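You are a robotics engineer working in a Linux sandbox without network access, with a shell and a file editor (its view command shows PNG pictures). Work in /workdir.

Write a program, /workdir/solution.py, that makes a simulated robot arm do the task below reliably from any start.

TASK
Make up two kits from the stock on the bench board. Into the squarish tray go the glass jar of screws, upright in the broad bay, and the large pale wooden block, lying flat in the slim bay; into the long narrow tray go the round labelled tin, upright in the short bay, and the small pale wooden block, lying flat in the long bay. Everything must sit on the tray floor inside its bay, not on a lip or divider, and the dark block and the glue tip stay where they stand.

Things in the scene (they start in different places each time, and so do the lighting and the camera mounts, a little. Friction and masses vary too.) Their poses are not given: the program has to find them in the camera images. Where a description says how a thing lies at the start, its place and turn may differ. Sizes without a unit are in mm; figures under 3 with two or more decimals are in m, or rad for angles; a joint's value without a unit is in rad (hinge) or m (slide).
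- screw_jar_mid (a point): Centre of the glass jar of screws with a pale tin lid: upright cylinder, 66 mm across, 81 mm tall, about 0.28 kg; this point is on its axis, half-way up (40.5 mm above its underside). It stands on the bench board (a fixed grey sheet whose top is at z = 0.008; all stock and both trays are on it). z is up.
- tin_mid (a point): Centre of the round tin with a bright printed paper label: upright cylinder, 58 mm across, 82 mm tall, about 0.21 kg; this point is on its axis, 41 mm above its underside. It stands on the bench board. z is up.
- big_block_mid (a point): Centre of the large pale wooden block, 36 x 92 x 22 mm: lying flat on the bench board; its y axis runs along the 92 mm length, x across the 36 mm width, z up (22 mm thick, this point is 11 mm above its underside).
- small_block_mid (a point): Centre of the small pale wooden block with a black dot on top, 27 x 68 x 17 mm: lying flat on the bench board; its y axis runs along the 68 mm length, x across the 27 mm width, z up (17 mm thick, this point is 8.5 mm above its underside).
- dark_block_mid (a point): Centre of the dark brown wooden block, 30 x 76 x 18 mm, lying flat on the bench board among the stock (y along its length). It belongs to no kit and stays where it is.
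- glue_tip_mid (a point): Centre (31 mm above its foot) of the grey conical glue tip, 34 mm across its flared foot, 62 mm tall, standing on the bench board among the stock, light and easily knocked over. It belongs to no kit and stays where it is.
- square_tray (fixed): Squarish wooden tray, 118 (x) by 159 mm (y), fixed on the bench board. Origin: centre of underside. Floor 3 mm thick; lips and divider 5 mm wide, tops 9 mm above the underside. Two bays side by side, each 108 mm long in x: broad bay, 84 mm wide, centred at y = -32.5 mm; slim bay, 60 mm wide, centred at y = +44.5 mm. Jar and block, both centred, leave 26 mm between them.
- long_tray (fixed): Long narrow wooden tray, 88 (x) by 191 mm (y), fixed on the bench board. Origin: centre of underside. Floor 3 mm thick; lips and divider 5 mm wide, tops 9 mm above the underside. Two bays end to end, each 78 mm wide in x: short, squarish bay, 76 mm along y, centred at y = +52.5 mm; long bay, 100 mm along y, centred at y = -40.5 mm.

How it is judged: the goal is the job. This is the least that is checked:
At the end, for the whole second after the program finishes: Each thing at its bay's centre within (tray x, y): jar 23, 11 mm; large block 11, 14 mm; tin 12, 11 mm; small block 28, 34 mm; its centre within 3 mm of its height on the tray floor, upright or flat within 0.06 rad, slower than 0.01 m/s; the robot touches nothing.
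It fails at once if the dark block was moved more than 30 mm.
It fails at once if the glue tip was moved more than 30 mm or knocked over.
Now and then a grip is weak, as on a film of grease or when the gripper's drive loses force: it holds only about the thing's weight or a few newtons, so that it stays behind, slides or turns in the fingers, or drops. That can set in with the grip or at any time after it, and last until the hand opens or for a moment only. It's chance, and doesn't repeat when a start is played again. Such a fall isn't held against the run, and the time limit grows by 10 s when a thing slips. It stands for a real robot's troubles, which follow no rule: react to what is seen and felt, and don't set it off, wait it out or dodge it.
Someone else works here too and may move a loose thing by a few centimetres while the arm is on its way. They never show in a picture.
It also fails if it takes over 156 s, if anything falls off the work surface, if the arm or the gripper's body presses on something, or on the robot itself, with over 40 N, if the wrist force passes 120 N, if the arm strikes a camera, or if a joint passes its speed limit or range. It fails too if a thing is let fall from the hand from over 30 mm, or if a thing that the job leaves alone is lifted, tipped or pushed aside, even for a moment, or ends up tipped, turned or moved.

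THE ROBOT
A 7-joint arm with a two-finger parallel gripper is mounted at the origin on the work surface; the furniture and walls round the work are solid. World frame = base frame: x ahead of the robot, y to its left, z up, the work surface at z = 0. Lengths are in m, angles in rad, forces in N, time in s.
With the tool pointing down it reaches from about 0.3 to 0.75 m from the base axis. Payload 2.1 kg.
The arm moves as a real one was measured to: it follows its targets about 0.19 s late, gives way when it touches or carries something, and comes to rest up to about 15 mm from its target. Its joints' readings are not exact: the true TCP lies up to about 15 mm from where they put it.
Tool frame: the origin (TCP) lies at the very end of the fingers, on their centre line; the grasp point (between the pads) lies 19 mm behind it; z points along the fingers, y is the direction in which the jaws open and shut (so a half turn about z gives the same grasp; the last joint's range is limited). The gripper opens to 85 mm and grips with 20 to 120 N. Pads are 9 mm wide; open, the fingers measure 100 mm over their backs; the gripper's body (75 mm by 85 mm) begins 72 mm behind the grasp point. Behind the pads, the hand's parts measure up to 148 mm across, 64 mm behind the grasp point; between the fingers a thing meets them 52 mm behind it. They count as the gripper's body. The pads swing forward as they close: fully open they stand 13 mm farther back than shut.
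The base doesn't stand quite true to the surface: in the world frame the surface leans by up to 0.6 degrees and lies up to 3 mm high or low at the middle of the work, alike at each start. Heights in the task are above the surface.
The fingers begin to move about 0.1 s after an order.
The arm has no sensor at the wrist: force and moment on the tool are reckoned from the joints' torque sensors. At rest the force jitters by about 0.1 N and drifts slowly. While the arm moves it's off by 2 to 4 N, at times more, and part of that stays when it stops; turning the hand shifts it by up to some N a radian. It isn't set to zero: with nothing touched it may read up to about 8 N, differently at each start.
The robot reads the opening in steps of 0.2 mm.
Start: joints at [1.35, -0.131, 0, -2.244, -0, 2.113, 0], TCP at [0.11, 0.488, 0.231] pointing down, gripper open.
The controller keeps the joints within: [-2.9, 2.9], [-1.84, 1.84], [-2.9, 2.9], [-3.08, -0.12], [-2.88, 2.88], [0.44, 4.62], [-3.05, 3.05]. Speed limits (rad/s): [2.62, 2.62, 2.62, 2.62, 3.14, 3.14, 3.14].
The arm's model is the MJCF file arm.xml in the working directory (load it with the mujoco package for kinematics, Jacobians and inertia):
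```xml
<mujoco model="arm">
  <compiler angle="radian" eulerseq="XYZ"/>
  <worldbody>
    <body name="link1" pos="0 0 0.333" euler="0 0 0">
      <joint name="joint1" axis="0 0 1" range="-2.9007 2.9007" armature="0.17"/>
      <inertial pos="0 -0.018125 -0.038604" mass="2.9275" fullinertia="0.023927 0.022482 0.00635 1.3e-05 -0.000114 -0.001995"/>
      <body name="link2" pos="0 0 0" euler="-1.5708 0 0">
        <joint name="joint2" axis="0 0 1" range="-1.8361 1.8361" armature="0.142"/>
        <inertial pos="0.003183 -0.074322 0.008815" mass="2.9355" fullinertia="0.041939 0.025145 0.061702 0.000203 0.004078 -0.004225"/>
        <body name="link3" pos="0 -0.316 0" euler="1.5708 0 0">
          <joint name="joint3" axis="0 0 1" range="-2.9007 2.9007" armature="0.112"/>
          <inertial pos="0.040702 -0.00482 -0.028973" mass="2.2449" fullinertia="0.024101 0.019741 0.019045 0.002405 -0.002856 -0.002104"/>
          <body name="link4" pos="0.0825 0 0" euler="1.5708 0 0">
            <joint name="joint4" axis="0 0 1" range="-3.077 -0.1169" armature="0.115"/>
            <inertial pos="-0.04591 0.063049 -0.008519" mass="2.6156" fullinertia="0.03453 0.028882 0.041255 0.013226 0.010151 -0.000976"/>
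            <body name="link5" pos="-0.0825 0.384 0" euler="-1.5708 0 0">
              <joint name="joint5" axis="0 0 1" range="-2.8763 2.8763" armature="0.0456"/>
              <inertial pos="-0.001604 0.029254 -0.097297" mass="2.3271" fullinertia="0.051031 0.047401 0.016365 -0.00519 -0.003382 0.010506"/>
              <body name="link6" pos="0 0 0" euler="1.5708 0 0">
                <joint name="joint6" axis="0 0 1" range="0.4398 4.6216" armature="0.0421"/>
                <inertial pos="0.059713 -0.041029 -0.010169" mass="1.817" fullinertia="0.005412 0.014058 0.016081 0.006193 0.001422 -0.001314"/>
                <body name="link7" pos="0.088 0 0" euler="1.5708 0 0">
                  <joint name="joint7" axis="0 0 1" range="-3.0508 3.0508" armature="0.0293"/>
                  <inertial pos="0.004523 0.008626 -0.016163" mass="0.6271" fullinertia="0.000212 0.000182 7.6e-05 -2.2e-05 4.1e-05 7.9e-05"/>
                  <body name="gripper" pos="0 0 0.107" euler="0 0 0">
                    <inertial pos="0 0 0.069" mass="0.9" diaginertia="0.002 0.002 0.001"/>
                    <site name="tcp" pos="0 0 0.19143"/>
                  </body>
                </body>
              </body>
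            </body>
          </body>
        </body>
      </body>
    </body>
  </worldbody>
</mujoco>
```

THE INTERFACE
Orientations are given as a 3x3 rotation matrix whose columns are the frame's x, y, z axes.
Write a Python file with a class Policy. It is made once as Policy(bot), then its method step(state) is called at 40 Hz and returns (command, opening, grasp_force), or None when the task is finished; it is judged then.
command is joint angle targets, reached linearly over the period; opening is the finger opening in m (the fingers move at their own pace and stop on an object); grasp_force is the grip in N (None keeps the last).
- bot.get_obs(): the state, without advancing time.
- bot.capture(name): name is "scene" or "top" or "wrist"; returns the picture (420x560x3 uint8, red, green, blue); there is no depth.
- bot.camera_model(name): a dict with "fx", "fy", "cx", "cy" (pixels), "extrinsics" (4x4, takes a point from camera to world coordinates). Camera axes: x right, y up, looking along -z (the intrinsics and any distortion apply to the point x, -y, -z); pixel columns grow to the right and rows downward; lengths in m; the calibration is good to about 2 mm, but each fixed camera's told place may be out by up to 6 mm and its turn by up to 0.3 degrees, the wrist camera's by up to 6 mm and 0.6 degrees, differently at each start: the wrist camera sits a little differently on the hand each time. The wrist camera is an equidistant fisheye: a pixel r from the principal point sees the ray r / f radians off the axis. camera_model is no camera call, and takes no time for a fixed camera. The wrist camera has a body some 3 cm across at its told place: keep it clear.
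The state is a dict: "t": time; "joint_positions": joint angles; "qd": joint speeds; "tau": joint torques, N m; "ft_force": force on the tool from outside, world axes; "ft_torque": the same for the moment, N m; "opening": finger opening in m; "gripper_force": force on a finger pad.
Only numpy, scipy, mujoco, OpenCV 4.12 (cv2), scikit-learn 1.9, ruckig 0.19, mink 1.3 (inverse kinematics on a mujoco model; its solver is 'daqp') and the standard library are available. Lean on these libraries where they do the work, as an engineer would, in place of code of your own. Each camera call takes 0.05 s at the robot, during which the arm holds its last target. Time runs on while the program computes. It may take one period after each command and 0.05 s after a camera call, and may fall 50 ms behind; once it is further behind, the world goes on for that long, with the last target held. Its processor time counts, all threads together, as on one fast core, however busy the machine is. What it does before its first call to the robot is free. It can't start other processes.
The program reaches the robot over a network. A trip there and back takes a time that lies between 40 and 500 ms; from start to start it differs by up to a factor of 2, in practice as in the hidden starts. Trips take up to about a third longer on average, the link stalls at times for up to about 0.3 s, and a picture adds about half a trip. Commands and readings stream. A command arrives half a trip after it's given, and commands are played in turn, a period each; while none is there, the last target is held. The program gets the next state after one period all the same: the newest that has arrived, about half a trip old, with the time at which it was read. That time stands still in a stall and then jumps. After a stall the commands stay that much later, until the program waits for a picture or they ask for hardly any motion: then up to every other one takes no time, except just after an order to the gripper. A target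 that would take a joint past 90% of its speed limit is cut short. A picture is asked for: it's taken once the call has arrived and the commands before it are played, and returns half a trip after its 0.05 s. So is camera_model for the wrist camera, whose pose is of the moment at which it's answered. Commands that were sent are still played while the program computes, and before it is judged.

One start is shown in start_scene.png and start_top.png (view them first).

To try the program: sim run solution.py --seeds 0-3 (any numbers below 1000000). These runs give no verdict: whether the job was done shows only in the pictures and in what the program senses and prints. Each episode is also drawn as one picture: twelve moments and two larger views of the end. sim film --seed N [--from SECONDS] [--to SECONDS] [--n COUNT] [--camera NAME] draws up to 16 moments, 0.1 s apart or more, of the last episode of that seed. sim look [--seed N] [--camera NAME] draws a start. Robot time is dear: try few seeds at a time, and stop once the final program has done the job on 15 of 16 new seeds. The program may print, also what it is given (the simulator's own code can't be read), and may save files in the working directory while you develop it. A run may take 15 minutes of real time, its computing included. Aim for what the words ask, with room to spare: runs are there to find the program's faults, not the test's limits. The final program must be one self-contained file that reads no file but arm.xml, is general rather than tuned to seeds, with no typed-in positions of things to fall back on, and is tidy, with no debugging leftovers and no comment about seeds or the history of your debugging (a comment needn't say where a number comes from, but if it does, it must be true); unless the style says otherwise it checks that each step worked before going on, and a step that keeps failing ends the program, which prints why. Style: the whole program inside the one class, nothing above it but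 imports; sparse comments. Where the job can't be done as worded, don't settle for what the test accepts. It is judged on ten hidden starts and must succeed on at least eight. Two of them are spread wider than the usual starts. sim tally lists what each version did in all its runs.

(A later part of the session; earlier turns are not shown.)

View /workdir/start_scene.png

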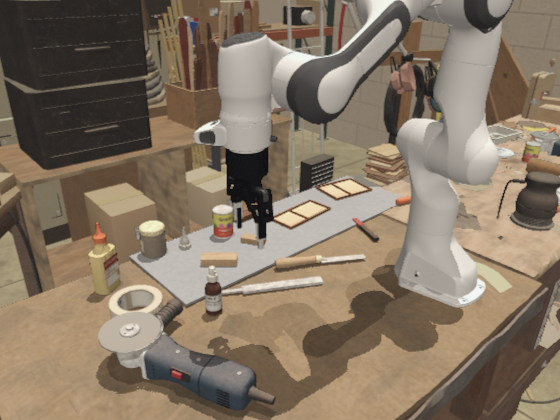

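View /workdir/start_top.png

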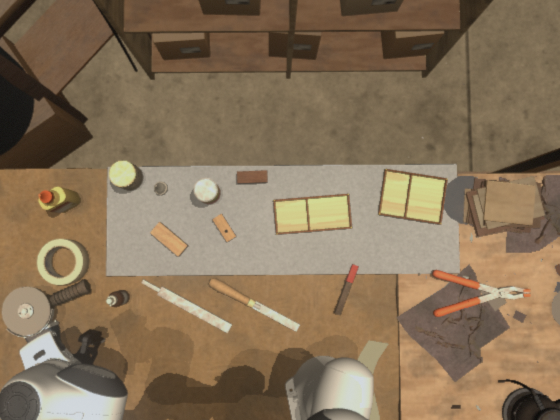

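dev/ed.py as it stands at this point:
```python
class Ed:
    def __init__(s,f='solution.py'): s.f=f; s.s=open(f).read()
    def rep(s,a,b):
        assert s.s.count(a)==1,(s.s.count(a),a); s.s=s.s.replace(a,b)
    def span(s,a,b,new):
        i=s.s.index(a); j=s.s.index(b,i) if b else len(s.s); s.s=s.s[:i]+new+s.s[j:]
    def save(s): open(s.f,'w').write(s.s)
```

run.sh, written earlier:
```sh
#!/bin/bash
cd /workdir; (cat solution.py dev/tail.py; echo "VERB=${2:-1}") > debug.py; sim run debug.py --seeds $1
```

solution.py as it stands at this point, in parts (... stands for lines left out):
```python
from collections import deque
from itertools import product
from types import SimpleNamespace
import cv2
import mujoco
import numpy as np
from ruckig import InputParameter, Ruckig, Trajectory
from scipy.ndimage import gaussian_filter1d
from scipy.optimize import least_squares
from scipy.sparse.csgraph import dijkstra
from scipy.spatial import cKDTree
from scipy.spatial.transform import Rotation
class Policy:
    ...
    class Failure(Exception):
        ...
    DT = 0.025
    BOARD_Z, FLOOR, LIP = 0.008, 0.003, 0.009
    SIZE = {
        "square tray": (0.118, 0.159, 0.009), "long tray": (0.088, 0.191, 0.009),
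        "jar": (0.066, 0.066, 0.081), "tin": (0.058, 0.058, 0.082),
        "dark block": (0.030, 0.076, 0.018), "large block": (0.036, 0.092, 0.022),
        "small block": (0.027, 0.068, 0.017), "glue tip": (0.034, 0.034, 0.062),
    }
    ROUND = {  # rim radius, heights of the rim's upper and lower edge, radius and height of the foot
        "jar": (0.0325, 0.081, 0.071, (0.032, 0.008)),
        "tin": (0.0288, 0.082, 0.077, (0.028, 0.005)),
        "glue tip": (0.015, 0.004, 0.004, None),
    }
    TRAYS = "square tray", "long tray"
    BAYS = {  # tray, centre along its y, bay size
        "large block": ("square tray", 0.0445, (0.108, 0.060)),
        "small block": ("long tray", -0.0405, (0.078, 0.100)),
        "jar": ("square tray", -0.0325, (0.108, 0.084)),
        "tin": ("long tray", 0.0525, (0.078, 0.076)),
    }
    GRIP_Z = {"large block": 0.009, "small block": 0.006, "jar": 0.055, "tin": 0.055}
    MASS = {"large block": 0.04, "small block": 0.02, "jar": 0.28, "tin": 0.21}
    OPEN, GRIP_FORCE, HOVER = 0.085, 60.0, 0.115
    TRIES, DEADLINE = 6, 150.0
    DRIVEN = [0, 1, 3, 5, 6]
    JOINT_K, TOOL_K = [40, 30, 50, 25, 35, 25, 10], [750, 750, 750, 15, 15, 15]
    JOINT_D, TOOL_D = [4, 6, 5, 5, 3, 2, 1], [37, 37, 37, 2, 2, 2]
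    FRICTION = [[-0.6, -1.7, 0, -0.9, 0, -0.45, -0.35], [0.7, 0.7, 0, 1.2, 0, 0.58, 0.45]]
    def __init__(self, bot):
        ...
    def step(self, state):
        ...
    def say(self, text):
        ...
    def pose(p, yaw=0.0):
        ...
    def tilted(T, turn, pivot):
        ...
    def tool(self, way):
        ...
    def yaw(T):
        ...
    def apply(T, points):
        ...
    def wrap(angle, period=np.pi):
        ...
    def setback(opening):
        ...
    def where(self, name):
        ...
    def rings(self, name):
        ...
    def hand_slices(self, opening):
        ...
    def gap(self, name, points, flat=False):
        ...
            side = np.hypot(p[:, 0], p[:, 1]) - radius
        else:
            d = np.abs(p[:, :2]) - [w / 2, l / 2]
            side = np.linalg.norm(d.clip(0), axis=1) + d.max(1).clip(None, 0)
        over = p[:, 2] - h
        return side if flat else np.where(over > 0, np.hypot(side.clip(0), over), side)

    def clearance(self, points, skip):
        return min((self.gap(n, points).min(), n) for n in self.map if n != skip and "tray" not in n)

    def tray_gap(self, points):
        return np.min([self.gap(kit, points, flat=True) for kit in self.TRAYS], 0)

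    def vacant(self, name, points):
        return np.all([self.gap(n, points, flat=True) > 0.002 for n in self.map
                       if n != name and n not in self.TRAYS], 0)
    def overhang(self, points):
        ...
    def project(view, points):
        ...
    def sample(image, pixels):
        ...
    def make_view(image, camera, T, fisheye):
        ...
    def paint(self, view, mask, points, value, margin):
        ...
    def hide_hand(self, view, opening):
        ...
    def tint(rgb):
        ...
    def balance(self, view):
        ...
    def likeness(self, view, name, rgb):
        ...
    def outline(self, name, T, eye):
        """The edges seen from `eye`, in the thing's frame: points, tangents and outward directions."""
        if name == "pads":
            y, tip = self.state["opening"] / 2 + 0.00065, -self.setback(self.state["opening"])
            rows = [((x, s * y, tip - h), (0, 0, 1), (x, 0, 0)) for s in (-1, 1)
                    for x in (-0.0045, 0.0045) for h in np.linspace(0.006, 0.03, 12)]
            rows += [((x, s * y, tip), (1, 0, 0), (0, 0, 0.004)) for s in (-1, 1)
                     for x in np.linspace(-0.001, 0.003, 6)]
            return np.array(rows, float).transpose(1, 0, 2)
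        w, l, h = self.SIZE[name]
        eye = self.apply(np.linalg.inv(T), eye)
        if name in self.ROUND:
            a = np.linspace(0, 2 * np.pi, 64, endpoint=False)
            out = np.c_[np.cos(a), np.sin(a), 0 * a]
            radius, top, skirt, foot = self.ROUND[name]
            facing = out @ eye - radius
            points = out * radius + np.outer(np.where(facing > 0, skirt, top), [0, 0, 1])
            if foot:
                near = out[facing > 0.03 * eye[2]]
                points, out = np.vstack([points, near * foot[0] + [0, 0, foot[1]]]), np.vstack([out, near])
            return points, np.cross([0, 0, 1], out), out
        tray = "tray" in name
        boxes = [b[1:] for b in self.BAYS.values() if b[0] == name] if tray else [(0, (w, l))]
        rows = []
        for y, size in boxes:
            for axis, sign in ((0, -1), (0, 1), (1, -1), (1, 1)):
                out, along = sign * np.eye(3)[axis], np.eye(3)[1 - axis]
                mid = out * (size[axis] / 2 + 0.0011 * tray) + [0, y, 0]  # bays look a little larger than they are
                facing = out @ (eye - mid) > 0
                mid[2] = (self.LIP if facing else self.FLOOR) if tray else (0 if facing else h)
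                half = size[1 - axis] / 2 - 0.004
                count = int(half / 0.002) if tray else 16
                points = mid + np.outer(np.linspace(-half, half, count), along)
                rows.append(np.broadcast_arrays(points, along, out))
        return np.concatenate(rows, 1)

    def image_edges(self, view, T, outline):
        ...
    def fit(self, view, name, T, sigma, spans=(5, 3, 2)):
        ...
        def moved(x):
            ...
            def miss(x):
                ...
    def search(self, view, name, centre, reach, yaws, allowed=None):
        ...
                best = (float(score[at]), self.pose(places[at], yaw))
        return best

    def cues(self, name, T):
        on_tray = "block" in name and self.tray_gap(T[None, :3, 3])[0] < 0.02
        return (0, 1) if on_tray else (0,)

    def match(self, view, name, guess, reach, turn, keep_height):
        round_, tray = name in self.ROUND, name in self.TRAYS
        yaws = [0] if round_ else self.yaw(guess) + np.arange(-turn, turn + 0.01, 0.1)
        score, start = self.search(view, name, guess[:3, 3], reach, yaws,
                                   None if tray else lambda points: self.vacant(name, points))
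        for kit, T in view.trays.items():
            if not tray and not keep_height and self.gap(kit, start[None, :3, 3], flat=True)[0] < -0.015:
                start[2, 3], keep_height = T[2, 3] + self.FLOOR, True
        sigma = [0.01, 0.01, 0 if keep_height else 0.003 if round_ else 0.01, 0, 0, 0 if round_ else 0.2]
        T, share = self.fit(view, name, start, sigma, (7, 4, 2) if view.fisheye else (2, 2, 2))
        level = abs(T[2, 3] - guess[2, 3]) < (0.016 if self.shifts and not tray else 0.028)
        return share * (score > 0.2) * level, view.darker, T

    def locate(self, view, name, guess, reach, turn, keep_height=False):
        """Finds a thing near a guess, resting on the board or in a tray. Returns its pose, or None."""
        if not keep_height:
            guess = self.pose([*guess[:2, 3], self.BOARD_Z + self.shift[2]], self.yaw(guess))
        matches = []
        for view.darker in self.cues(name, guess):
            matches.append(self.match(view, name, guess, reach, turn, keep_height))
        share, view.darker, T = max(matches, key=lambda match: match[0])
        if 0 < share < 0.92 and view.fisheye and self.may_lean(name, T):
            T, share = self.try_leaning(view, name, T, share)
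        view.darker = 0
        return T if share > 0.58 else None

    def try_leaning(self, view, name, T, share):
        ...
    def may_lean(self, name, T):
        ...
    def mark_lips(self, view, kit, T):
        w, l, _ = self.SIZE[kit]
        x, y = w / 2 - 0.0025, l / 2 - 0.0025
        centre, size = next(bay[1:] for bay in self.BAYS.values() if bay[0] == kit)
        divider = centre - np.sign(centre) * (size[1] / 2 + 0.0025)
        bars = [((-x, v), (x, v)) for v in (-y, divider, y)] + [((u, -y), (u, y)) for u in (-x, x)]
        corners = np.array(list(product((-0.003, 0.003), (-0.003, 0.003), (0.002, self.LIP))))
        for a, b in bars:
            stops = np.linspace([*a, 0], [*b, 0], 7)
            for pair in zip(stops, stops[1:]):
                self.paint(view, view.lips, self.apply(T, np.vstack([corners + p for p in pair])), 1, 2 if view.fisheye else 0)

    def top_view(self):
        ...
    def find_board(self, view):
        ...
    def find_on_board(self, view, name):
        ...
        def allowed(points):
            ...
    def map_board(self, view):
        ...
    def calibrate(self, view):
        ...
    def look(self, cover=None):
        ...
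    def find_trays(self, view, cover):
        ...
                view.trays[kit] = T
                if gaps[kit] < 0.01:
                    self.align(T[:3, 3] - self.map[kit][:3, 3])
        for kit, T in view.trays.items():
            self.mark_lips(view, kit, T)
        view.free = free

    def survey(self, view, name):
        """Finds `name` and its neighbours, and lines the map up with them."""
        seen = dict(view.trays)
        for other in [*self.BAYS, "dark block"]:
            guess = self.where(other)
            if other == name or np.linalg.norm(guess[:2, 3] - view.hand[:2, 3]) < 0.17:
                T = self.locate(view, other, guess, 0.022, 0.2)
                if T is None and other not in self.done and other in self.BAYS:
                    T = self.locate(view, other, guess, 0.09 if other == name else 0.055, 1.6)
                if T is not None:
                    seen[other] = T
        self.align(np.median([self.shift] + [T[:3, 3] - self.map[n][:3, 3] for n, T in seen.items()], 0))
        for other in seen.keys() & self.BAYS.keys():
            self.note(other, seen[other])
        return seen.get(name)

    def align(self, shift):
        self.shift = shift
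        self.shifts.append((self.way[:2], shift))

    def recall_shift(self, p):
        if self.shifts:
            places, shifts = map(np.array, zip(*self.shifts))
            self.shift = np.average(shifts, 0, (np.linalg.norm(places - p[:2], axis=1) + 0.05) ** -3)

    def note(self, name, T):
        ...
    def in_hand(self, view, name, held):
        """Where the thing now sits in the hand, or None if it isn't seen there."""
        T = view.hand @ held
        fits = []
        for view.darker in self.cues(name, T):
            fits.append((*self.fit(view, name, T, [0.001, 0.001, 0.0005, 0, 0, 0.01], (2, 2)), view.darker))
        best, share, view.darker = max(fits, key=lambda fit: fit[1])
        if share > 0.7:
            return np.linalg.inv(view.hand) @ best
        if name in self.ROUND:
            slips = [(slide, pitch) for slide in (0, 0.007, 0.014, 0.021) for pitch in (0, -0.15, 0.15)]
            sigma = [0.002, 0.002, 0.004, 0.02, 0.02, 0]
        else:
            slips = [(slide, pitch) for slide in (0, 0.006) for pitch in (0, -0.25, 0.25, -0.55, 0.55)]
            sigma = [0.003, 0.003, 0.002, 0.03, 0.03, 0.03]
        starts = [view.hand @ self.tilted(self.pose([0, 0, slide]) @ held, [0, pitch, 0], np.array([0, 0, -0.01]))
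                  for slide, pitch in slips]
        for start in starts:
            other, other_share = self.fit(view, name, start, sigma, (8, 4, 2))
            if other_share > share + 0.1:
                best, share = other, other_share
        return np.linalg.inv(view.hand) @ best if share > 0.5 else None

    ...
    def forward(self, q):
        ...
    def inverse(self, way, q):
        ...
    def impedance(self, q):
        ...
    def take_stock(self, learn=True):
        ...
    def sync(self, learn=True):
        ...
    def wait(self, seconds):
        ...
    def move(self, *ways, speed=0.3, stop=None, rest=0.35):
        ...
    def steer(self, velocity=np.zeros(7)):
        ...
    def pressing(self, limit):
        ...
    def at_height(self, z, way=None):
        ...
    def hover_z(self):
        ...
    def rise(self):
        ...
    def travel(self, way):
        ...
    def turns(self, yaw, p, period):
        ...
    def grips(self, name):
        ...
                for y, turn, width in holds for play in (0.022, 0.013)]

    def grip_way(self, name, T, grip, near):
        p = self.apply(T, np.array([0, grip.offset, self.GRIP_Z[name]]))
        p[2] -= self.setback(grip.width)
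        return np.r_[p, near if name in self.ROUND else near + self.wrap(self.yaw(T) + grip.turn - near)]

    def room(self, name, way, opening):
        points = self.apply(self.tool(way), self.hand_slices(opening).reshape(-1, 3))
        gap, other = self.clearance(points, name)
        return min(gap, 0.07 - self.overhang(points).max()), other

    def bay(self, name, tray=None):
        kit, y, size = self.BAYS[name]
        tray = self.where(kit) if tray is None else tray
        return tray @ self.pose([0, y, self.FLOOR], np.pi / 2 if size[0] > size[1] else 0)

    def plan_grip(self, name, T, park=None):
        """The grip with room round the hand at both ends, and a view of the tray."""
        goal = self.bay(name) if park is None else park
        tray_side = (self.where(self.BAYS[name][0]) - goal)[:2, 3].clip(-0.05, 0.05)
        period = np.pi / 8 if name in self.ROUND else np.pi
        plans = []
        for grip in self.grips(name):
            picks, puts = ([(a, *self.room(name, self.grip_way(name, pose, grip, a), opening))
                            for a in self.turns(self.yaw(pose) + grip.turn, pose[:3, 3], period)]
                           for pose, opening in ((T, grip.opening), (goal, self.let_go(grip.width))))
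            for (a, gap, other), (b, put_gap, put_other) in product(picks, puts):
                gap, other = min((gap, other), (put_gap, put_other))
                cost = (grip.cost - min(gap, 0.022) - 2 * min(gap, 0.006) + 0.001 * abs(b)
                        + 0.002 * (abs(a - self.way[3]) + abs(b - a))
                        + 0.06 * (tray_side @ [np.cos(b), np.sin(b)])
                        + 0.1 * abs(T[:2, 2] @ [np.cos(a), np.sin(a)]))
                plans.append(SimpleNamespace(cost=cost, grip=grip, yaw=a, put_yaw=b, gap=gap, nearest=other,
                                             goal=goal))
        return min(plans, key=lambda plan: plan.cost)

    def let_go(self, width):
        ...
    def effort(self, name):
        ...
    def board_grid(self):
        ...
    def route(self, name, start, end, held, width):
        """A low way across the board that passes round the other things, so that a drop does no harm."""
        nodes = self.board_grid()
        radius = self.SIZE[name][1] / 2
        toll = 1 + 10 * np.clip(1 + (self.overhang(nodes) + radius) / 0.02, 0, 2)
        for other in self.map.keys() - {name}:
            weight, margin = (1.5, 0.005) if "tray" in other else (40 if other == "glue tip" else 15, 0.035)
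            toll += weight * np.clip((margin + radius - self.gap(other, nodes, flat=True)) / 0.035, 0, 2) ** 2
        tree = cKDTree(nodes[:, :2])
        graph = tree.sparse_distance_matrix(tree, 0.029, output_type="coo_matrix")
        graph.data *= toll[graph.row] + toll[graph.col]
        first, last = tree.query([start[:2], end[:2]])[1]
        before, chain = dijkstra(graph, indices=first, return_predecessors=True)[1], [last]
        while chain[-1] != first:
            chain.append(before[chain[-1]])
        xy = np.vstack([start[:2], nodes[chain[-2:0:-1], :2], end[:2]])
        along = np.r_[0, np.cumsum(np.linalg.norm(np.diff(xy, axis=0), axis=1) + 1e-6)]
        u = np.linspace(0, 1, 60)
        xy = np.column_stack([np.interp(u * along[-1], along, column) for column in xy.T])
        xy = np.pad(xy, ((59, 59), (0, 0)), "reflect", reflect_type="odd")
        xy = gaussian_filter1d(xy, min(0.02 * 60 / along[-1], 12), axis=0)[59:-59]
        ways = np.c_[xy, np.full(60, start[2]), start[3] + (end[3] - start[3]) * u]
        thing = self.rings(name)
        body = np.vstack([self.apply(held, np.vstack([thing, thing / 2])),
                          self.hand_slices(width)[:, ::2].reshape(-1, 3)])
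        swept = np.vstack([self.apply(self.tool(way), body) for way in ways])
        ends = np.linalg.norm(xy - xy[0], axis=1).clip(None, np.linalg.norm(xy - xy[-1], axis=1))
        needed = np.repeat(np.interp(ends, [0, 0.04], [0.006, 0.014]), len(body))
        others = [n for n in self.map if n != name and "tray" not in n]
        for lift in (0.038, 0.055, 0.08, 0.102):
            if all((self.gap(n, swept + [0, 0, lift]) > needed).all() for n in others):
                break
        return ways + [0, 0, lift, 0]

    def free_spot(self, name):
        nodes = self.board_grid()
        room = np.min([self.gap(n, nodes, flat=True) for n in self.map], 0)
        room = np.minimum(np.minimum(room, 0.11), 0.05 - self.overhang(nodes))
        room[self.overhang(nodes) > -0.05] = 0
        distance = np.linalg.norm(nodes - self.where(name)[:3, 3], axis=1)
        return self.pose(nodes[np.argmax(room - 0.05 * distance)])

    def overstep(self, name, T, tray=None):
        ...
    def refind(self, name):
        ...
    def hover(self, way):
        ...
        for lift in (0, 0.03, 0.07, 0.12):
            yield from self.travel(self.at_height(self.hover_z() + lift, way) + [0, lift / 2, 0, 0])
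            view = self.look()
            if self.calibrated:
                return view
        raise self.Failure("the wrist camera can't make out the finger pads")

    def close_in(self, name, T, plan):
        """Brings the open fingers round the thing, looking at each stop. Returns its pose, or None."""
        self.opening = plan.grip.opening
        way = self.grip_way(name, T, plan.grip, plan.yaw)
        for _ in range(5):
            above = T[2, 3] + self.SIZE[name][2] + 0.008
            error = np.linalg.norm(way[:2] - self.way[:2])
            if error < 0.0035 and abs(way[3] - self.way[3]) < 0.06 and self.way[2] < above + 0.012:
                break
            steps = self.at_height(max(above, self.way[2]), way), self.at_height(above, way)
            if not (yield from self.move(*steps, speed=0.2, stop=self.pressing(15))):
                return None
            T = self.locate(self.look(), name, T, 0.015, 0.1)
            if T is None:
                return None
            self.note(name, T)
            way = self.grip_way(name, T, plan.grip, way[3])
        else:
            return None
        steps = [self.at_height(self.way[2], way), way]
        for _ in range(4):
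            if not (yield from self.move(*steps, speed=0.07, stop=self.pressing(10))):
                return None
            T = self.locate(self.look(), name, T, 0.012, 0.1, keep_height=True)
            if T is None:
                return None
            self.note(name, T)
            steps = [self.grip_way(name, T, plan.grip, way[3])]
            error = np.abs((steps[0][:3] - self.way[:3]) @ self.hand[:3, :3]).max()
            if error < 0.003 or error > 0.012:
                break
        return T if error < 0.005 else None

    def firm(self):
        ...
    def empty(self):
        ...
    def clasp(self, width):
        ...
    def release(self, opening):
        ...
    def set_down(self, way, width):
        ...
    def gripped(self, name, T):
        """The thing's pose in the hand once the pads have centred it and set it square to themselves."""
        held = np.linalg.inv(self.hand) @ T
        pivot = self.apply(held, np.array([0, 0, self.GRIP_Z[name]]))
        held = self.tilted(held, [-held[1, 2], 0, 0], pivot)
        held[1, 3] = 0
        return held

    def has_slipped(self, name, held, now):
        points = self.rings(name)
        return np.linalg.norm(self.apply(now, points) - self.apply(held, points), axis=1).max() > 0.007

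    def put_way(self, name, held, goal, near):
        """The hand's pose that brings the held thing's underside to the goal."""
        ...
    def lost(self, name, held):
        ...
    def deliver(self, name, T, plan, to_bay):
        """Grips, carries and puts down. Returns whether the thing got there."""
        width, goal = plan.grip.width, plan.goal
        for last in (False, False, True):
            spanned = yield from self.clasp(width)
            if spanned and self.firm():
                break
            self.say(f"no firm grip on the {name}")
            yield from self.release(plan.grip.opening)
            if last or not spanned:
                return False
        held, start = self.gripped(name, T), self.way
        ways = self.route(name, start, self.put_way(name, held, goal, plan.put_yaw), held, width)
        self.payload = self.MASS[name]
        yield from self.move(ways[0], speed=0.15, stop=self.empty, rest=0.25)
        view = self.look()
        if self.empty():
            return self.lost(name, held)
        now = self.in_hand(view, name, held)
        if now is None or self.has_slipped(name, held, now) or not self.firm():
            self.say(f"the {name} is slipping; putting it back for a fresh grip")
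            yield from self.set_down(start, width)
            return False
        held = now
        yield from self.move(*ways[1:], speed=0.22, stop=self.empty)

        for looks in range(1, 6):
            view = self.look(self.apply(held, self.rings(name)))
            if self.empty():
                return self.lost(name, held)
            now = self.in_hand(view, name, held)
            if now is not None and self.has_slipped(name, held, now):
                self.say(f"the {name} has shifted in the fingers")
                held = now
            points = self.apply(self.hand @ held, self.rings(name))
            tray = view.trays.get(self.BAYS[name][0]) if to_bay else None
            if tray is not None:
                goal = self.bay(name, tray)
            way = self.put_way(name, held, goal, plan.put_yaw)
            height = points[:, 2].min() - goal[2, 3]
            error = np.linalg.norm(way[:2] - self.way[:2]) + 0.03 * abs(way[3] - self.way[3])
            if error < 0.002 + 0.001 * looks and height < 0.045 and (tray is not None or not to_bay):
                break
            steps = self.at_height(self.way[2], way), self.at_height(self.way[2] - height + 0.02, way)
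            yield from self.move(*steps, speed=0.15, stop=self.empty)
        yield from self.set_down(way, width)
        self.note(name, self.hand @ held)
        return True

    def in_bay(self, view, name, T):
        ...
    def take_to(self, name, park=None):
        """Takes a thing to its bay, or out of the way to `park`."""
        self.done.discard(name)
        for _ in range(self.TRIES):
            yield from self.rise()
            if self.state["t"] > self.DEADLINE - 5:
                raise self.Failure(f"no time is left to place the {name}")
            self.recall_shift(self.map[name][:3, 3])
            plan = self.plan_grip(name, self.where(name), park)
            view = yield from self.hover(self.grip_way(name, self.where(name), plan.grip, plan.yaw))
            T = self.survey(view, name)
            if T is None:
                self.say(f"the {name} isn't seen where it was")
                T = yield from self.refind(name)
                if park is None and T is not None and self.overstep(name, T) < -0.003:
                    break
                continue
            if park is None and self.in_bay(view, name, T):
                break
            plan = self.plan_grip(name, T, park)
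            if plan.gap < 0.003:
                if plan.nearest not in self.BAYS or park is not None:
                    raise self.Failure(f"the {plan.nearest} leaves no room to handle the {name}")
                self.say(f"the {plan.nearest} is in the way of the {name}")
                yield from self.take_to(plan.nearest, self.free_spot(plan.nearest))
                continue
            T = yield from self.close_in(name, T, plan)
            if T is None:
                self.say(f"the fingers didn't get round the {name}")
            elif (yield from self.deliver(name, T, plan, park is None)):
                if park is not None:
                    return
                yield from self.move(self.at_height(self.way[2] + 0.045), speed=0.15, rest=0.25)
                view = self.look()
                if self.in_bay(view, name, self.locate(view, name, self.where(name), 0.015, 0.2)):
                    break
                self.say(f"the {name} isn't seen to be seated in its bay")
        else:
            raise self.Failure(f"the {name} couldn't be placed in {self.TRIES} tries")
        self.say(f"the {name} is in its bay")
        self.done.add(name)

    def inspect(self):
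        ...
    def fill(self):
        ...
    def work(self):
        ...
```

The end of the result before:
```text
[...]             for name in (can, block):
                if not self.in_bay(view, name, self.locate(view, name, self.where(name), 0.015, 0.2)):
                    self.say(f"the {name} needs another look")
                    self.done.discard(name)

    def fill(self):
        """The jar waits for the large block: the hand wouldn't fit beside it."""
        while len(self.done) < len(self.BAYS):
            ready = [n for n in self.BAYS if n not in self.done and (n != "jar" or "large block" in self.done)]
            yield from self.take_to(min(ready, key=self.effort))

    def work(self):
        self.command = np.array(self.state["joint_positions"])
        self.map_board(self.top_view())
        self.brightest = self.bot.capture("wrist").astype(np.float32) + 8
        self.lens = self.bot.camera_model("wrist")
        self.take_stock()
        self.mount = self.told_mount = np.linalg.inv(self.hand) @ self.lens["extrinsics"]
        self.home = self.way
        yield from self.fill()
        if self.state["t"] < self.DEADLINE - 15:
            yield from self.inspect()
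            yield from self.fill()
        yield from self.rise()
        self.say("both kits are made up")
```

```bash
cd /workdir; python - <<'E'
import sys; sys.path.insert(0,'dev')
from ed import Ed
e=Ed(); rep,span=e.rep,e.span
span("    def cues(","    def match(",'''    def cues(self, view, name, T):
        """A block on a tray is tried both with and without the cue that it is darker than the floor."""
        on_tray = "block" in name and self.tray_gap(T[None, :3, 3])[0] < 0.02
        return [view, SimpleNamespace(**{**vars(view), "darker": 1})] if on_tray else [view]

''')
rep("return share * (score > 0.2) * level, view.darker, T","return share * (score > 0.2) * level, view, T")
span("        matches = []\n","        if 0 < share",'''        matches = [self.match(cued, name, guess, reach, turn, keep_height) for cued in self.cues(view, name, guess)]
        share, view, T = max(matches, key=lambda match: match[0])
''')
rep("        view.darker = 0\n","")
span("        fits = []\n        for view.darker","        if share > 0.7:",'''        fits = [(*self.fit(cued, name, T, [0.001, 0.001, 0.0005, 0, 0, 0.01], (2, 2)), cued)
                for cued in self.cues(view, name, T)]
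        best, share, view = max(fits, key=lambda fit: fit[1])
''')
rep("                self.paint(view, view.lips, self.apply(T, np.vstack([corners + p for p in pair])), 1, 2 if view.fisheye else 0)","                piece = self.apply(T, np.vstack([corners + p for p in pair]))\n                self.paint(view, view.lips, piece, 1, 2 if view.fisheye else 0)")
rep('''                mid = out * (size[axis] / 2 + 0.0011 * tray) + [0, y, 0]  # bays look a little larger than they are''','''                mid = out * (size[axis] / 2 + 0.0011 * tray) + [0, y, 0]  # bays look slightly oversize''')
span("    def survey(","    def align(",'''    def survey(self, view, name):
        """Finds `name` and its neighbours, and lines the map up with those that haven't moved."""
        seen = dict(view.trays)
        for other in [*self.BAYS, "dark block"]:
            guess = self.where(other)
            if other == name or np.linalg.norm(guess[:2, 3] - view.hand[:2, 3]) < 0.17:
                T = self.locate(view, other, guess, 0.022, 0.2)
                if T is None and other not in self.done and other in self.BAYS:
                    T = self.locate(view, other, guess, 0.09 if other == name else 0.055, 1.6)
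                if T is not None:
                    seen[other] = T
        if seen:
            offsets = {n: T[:3, 3] - self.map[n][:3, 3] for n, T in seen.items()}
            steady = [offsets[n] for n in offsets if n not in self.BAYS]
            usual = np.median(steady or ([self.shift] if self.shifts else list(offsets.values())), 0)
            self.align(np.median([usual] + [o for o in offsets.values() if np.hypot(*(o - usual)[:2]) < 0.01], 0))
        for other in seen.keys() & self.BAYS.keys():
            self.note(other, seen[other])
        return seen

''')
rep('''            T = self.survey(view, name)
            if T is None:''','''            seen = self.survey(view, name)
            T = seen.get(name)
            if T is None:''')
rep('''                break
            plan = self.plan_grip(name, T, park)
''','''                break
            yield from self.check_neighbours(T, seen)
            plan = self.plan_grip(name, T, park)
''')
rep("    def close_in(self",'''    def check_neighbours(self, T, seen):
        """Looks for the tall things close by that the hand hid, in case they have been moved."""
        for other in ("jar", "tin"):
            p = self.where(other)[:3, 3]
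            if other not in seen and other not in self.done and np.linalg.norm(p[:2] - T[:2, 3]) < 0.145:
                self.survey((yield from self.hover(np.r_[p, self.way[3]])), other)

    def close_in(self''')
span("    def room(","    def bay(",'''    def room(self, name, way, opening):
        """The hand's gap to the nearest thing, that thing, and how far the hand nears the clutter past the board's ends."""
        points = self.apply(self.tool(way), self.hand_slices(opening).reshape(-1, 3))
        gap, other = min((self.gap(n, points).min(), n) for n in self.map if n != name and n not in self.TRAYS)
        axis = self.board_half.argmax()
        along = (points - self.shift - self.board[:3, 3]) @ self.board[:3, axis]
        return gap, other, max(np.abs(along).max() - self.board_half[axis] + 0.03, 0)

'''.replace("The hand's gap to the nearest thing, that thing, and how far the hand nears the clutter past the board's ends.","The hand's gap to the nearest thing, its name, and the hand's reach towards the board's ends."))
span("    def clearance(","    def tray_gap(","")
rep("for (a, gap, other), (b, put_gap, put_other) in product(picks, puts):","for (a, gap, other, out), (b, put_gap, put_other, put_out) in product(picks, puts):")
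rep("2 * min(gap, 0.006) + 0.001 * abs(b)\n                        + 0.002 * (abs(a - self.way[3]) + abs(b - a))","2 * min(gap, 0.006) + 0.2 * (out + put_out)\n                        + 0.002 * (abs(a - self.way[3]) + abs(b - a)) + 0.001 * abs(b)")
rep("room[self.overhang(nodes) > -0.05] = 0","room[self.overhang(nodes) > -0.08] = 0")
rep("so that a drop does no harm","so that a drop does little harm")
rep("def has_slipped(self, name, held, now):","def slip(self, name, held, now):")
rep("axis=1).max() > 0.007","axis=1).max()")
rep("if now is None or self.has_slipped(name, held, now) or","if now is None or self.slip(name, held, now) > 0.007 or")
rep("if now is not None and self.has_slipped(name, held, now):","if now is not None and self.slip(name, held, now) > 0.004:")
e.save()
E
awk 'length>120' solution.py; python dev/vt.py | grep -c see; python dev/bench.py c 397 1917; time dev/run.sh 25,23,100-103 0
```

```text
0
c trays min 79 dz 0.4 9L:98/-4 10L:94/-4 11L:95/-4 12L:95/-4 16L:96/-7 17L:96/-7 top18:[91, 98]16 
   !!19 large block [3, 31, 17, 17, 31, 16, 22]
 top20:[91, 100]15 
   !!21 large block [6, 17, 17, 17, 28, 20, 17]
 top22:[91, 98]15 
   !!23 large block [0, 26, 20, 26, 26, 26, 26]
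 top24:[91, 98]15
397 trays min 80 dz 0.5 6L:100/-7 13S:100/-15 20J:100/-8 42T:100/-8 43S:100/-15 43T:100/-8 44L:100/-7 44J:99/-8
1917 trays min 69 dz 2.2 7L:100/-4 14S:100/-15 21J:98/-9 29T:100/-5 30S:100/-15 30T:100/-4 31L:100/-5 31J:100/-8
seed 25: ran (81.69 s, 1.89 s of it while the program computed)
  peaks (forces smoothed over 0.04 s; joint_speed as a share of its limit): {'wrist_N': 13.78, 'joint_speed': 0.62}
  printed:
       cal False 0.87 [ -68.     4.9 -171.3] [ -68.     4.9 -171.3]
       cal True 0.92 [ -68.     4.9 -171.3] [ -71.2    1.7 -171.6]
       grip large block 0 0.036 0.058 yaw 2.2 -0.05 gap 43 jar
       lift 38
       overstep large block -5.7
      20.9 s  the large block is in its bay
       grip small block 0 0.027 0.049 yaw 1.01 -1.45 gap 30 dark block
      29.4 s  no firm grip on the small block
       lift 38
       overstep small block -15.5
      40.1 s  the small block is in its bay
       grip jar 0 0.066 0.085 yaw -1.57 -1.62 gap 49 tin
       lift 38
       overstep jar -8.6
      57.7 s  the jar is in its bay
       grip tin 0 0.058 0.08 yaw -1.57 0.12 gap 48 small block
       lift 38
       overstep tin -9.1
      73.9 s  the tin is in its bay
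       overstep tin -8.8
       overstep small block -15.4
       overstep jar -8.8
       overstep large block -5.9
      80.2 s  both kits are made up
    tag 6000 friction [[-0.76, -2.1, 0.0, -0.86, 0.0, -0.49, -0.35], [1.14, 0.21, 0.0, 1.9, 0.0, 0.97, 0.45]]
seed 23: ran (93.48 s, 1.89 s of it while the program computed)
  peaks (forces smoothed over 0.04 s; joint_speed as a share of its limit): {'wrist_N': 14.98, 'joint_speed': 0.59}; upsets: ['screw_jar was moved 27 mm at 3.3 s']
  printed:
       cal True 1.0 [ -68.     4.9 -171.3] [ -70.1    6.6 -167. ]
       grip large block -0.01 0.036 0.058 yaw 0.45 -0.16 gap 23 small block
       lift 38
      10.9 s  the large block is slipping; putting it back for a fresh grip
       weak True 10.93 29.8 0.034398000000000005
       weak False 12.34 29.8 0.034398000000000005
       grip large block -0.01 0.036 0.058 yaw 0.44 -0.16 gap 26 small block
       lift 38
       overstep large block -7.9
      27.9 s  the large block is in its bay
       grip small block 0 0.027 0.049 yaw -1.93 -1.68 gap 102 dark block
       lift 38
       overstep small block -15.0
      45.3 s  the small block is in its bay
       grip jar 0 0.066 0.085 yaw -1.57 -1.34 gap 16 tin
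      53.4 s  no firm grip on the jar
       lift 38
       overstep jar -7.9
      67.3 s  the jar is in its bay
       grip tin 0 0.058 0.08 yaw -1.57 0.28 gap 48 small block
       lift 38
       overstep tin -8.6
      86.0 s  the tin is in its bay
       overstep tin -8.0
       overstep small block -15.3
       overstep jar -7.7
       overstep large block -7.7
      91.9 s  both kits are made up
    tag 397 friction [[-0.74, -2.19, 0.0, -0.82, 0.0, -0.5, -0.35], [1.24, -0.02, 0.0, 1.96, 0.0, 0.91, 0.45]]
seed 100: ran (79.58 s, 1.68 s of it while the program computed)
  peaks (forces smoothed over 0.04 s; joint_speed as a share of its limit): {'wrist_N': 14.94, 'joint_speed': 0.62}
  printed:
       cal True 0.9 [ -68.     4.9 -171.3] [ -72.2    5.2 -172.3]
       grip large block 0.02 0.036 0.058 yaw 0.26 -0.18 gap 6 jar
       lift 38
       overstep large block -4.0
      18.9 s  the large block is in its bay
       grip small block 0 0.027 0.049 yaw 0.72 -1.4 gap 58 dark block
       lift 38
       overstep small block -15.0
      35.9 s  the small block is in its bay
       grip jar 0 0.066 0.085 yaw -1.57 -1.36 gap 57 large block
       lift 38
       overstep jar -7.5
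      54.2 s  the jar is in its bay
       grip tin 0 0.058 0.08 yaw -1.57 0.17 gap 28 glue tip
       lift 38
       overstep tin -6.9
      71.9 s  the tin is in its bay
       overstep tin -6.5
       overstep small block -15.0
       overstep jar -7.1
       overstep large block -5.3
      78.0 s  both kits are made up
    tag 6702 friction [[-0.82, -2.43, 0.0, -0.62, 0.0, -0.6, -0.35], [1.39, 0.22, 0.0, 1.79, 0.0, 1.02, 0.44]]
seed 101: ran (79.62 s, 1.87 s of it while the program computed)
  peaks (forces smoothed over 0.04 s; joint_speed as a share of its limit): {'wrist_N': 14.24, 'joint_speed': 0.65}
  printed:
       cal True 1.0 [ -68.     4.9 -171.3] [ -71.     6.  -170.4]
       grip large block 0 0.036 0.058 yaw 1.8 0.04 gap 46 dark block
       lift 38
       overstep large block -7.2
      18.9 s  the large block is in its bay
       grip small block 0 0.027 0.049 yaw -0.23 -1.63 gap 61 glue tip
       lift 38
       overstep small block -15.0
      36.5 s  the small block is in its bay
       grip jar 0 0.066 0.085 yaw -1.57 -1.54 gap 34 glue tip
       lift 38
       overstep jar -7.7
      52.7 s  the jar is in its bay
       grip tin 0 0.058 0.08 yaw -1.57 0.34 gap 48 small block
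       lift 38
       overstep tin -8.3
      72.1 s  the tin is in its bay
       overstep tin -7.5
       overstep small block -14.6
       overstep jar -7.5
       overstep large block -7.3
      78.1 s  both kits are made up
    tag 1312 friction [[-0.91, -2.23, 0.0, -0.84, 0.0, -0.54, -0.34], [1.4, -0.11, 0.0, 1.68, 0.0, 0.88, 0.44]]
seed 102: ran (76.09 s, 1.66 s of it while the program computed)
  peaks (forces smoothed over 0.04 s; joint_speed as a share of its limit): {'wrist_N': 16.11, 'joint_speed': 0.62}; upsets: ['screw_jar was moved 26 mm at 2.6 s']
  printed:
       cal True 1.0 [ -68.     4.9 -171.3] [ -66.2    5.1 -176.6]
       grip large block 0 0.036 0.058 yaw 1.75 -0.08 gap 14 small block
       lift 38
       overstep large block -3.3
      16.3 s  the large block is in its bay
       grip small block 0 0.027 0.049 yaw -0.06 -1.55 gap 45 dark block
      23.1 s  no firm grip on the small block
       lift 38
       overstep small block -15.2
      32.4 s  the small block is in its bay
       grip jar 0 0.066 0.085 yaw -1.57 -1.65 gap 54 tin
       lift 38
       weak True 40.23 29.9 0.06426
       weak False 40.29 67.0 0.06237
       overstep jar -6.9
      49.3 s  the jar is in its bay
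       grip tin 0 0.058 0.08 yaw -1.18 0.02 gap 48 small block
       lift 38
       overstep tin -7.3
      66.6 s  the tin is in its bay
       overstep tin -6.7
      69.3 s  the small block needs another look
       overstep jar -6.9
       overstep large block -1.1
       overstep small block -15.3
      74.6 s  the small block is in its bay
      74.6 s  both kits are made up
    tag 451 friction [[-0.78, -2.02, 0.0, -0.88, 0.0, -0.5, -0.35], [1.16, 0.29, 0.0, 1.93, 0.0, 0.95, 0.43]]
seed 103: ran (80.06 s, 1.85 s of it while the program computed)
  peaks (forces smoothed over 0.04 s; joint_speed as a share of its limit): {'wrist_N': 17.08, 'joint_speed': 0.66}; upsets: ['screw_jar was moved 18 mm at 3.5 s']
  printed:
       cal True 1.0 [ -68.     4.9 -171.3] [ -70.9    8.4 -172.5]
       grip large block 0 0.036 0.058 yaw 0.25 0.15 gap 54 small block
       lift 38
       overstep large block -5.6
      20.1 s  the large block is in its bay
       grip small block 0 0.027 0.049 yaw 0.86 -1.51 gap 69 large block
       lift 38
       overstep small block -15.6
      37.0 s  the small block is in its bay
       grip tin 0 0.058 0.08 yaw 0.39 0.46 gap 30 jar
       lift 38
       overstep tin -6.6
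      54.6 s  the tin is in its bay
       grip jar 0 0.066 0.085 yaw -1.18 -1.03 gap 53 large block
       lift 38
       overstep jar -8.6
      73.1 s  the jar is in its bay
       overstep jar -8.9
       overstep large block -6.0
       overstep tin -5.8
       overstep small block -15.7
      78.5 s  both kits are made up
    tag 8995 friction [[-0.77, -2.21, 0.0, -0.63, 0.0, -0.38, -0.35], [1.3, 0.18, 0.0, 1.69, 0.0, 0.79, 0.44]]
seed 23 drawn, picture: /workdir/pics/film_31_23.png
seed 25 drawn, picture: /workdir/pics/film_31_25.png
seed 100 drawn, picture: /workdir/pics/film_31_100.png
seed 101 drawn, picture: /workdir/pics/film_31_101.png
seed 102 drawn, picture: /workdir/pics/film_31_102.png
seed 103 drawn, picture: /workdir/pics/film_31_103.png
6 run

real	8m44.803s
user	0m0.075s
sys	0m0.022s
```

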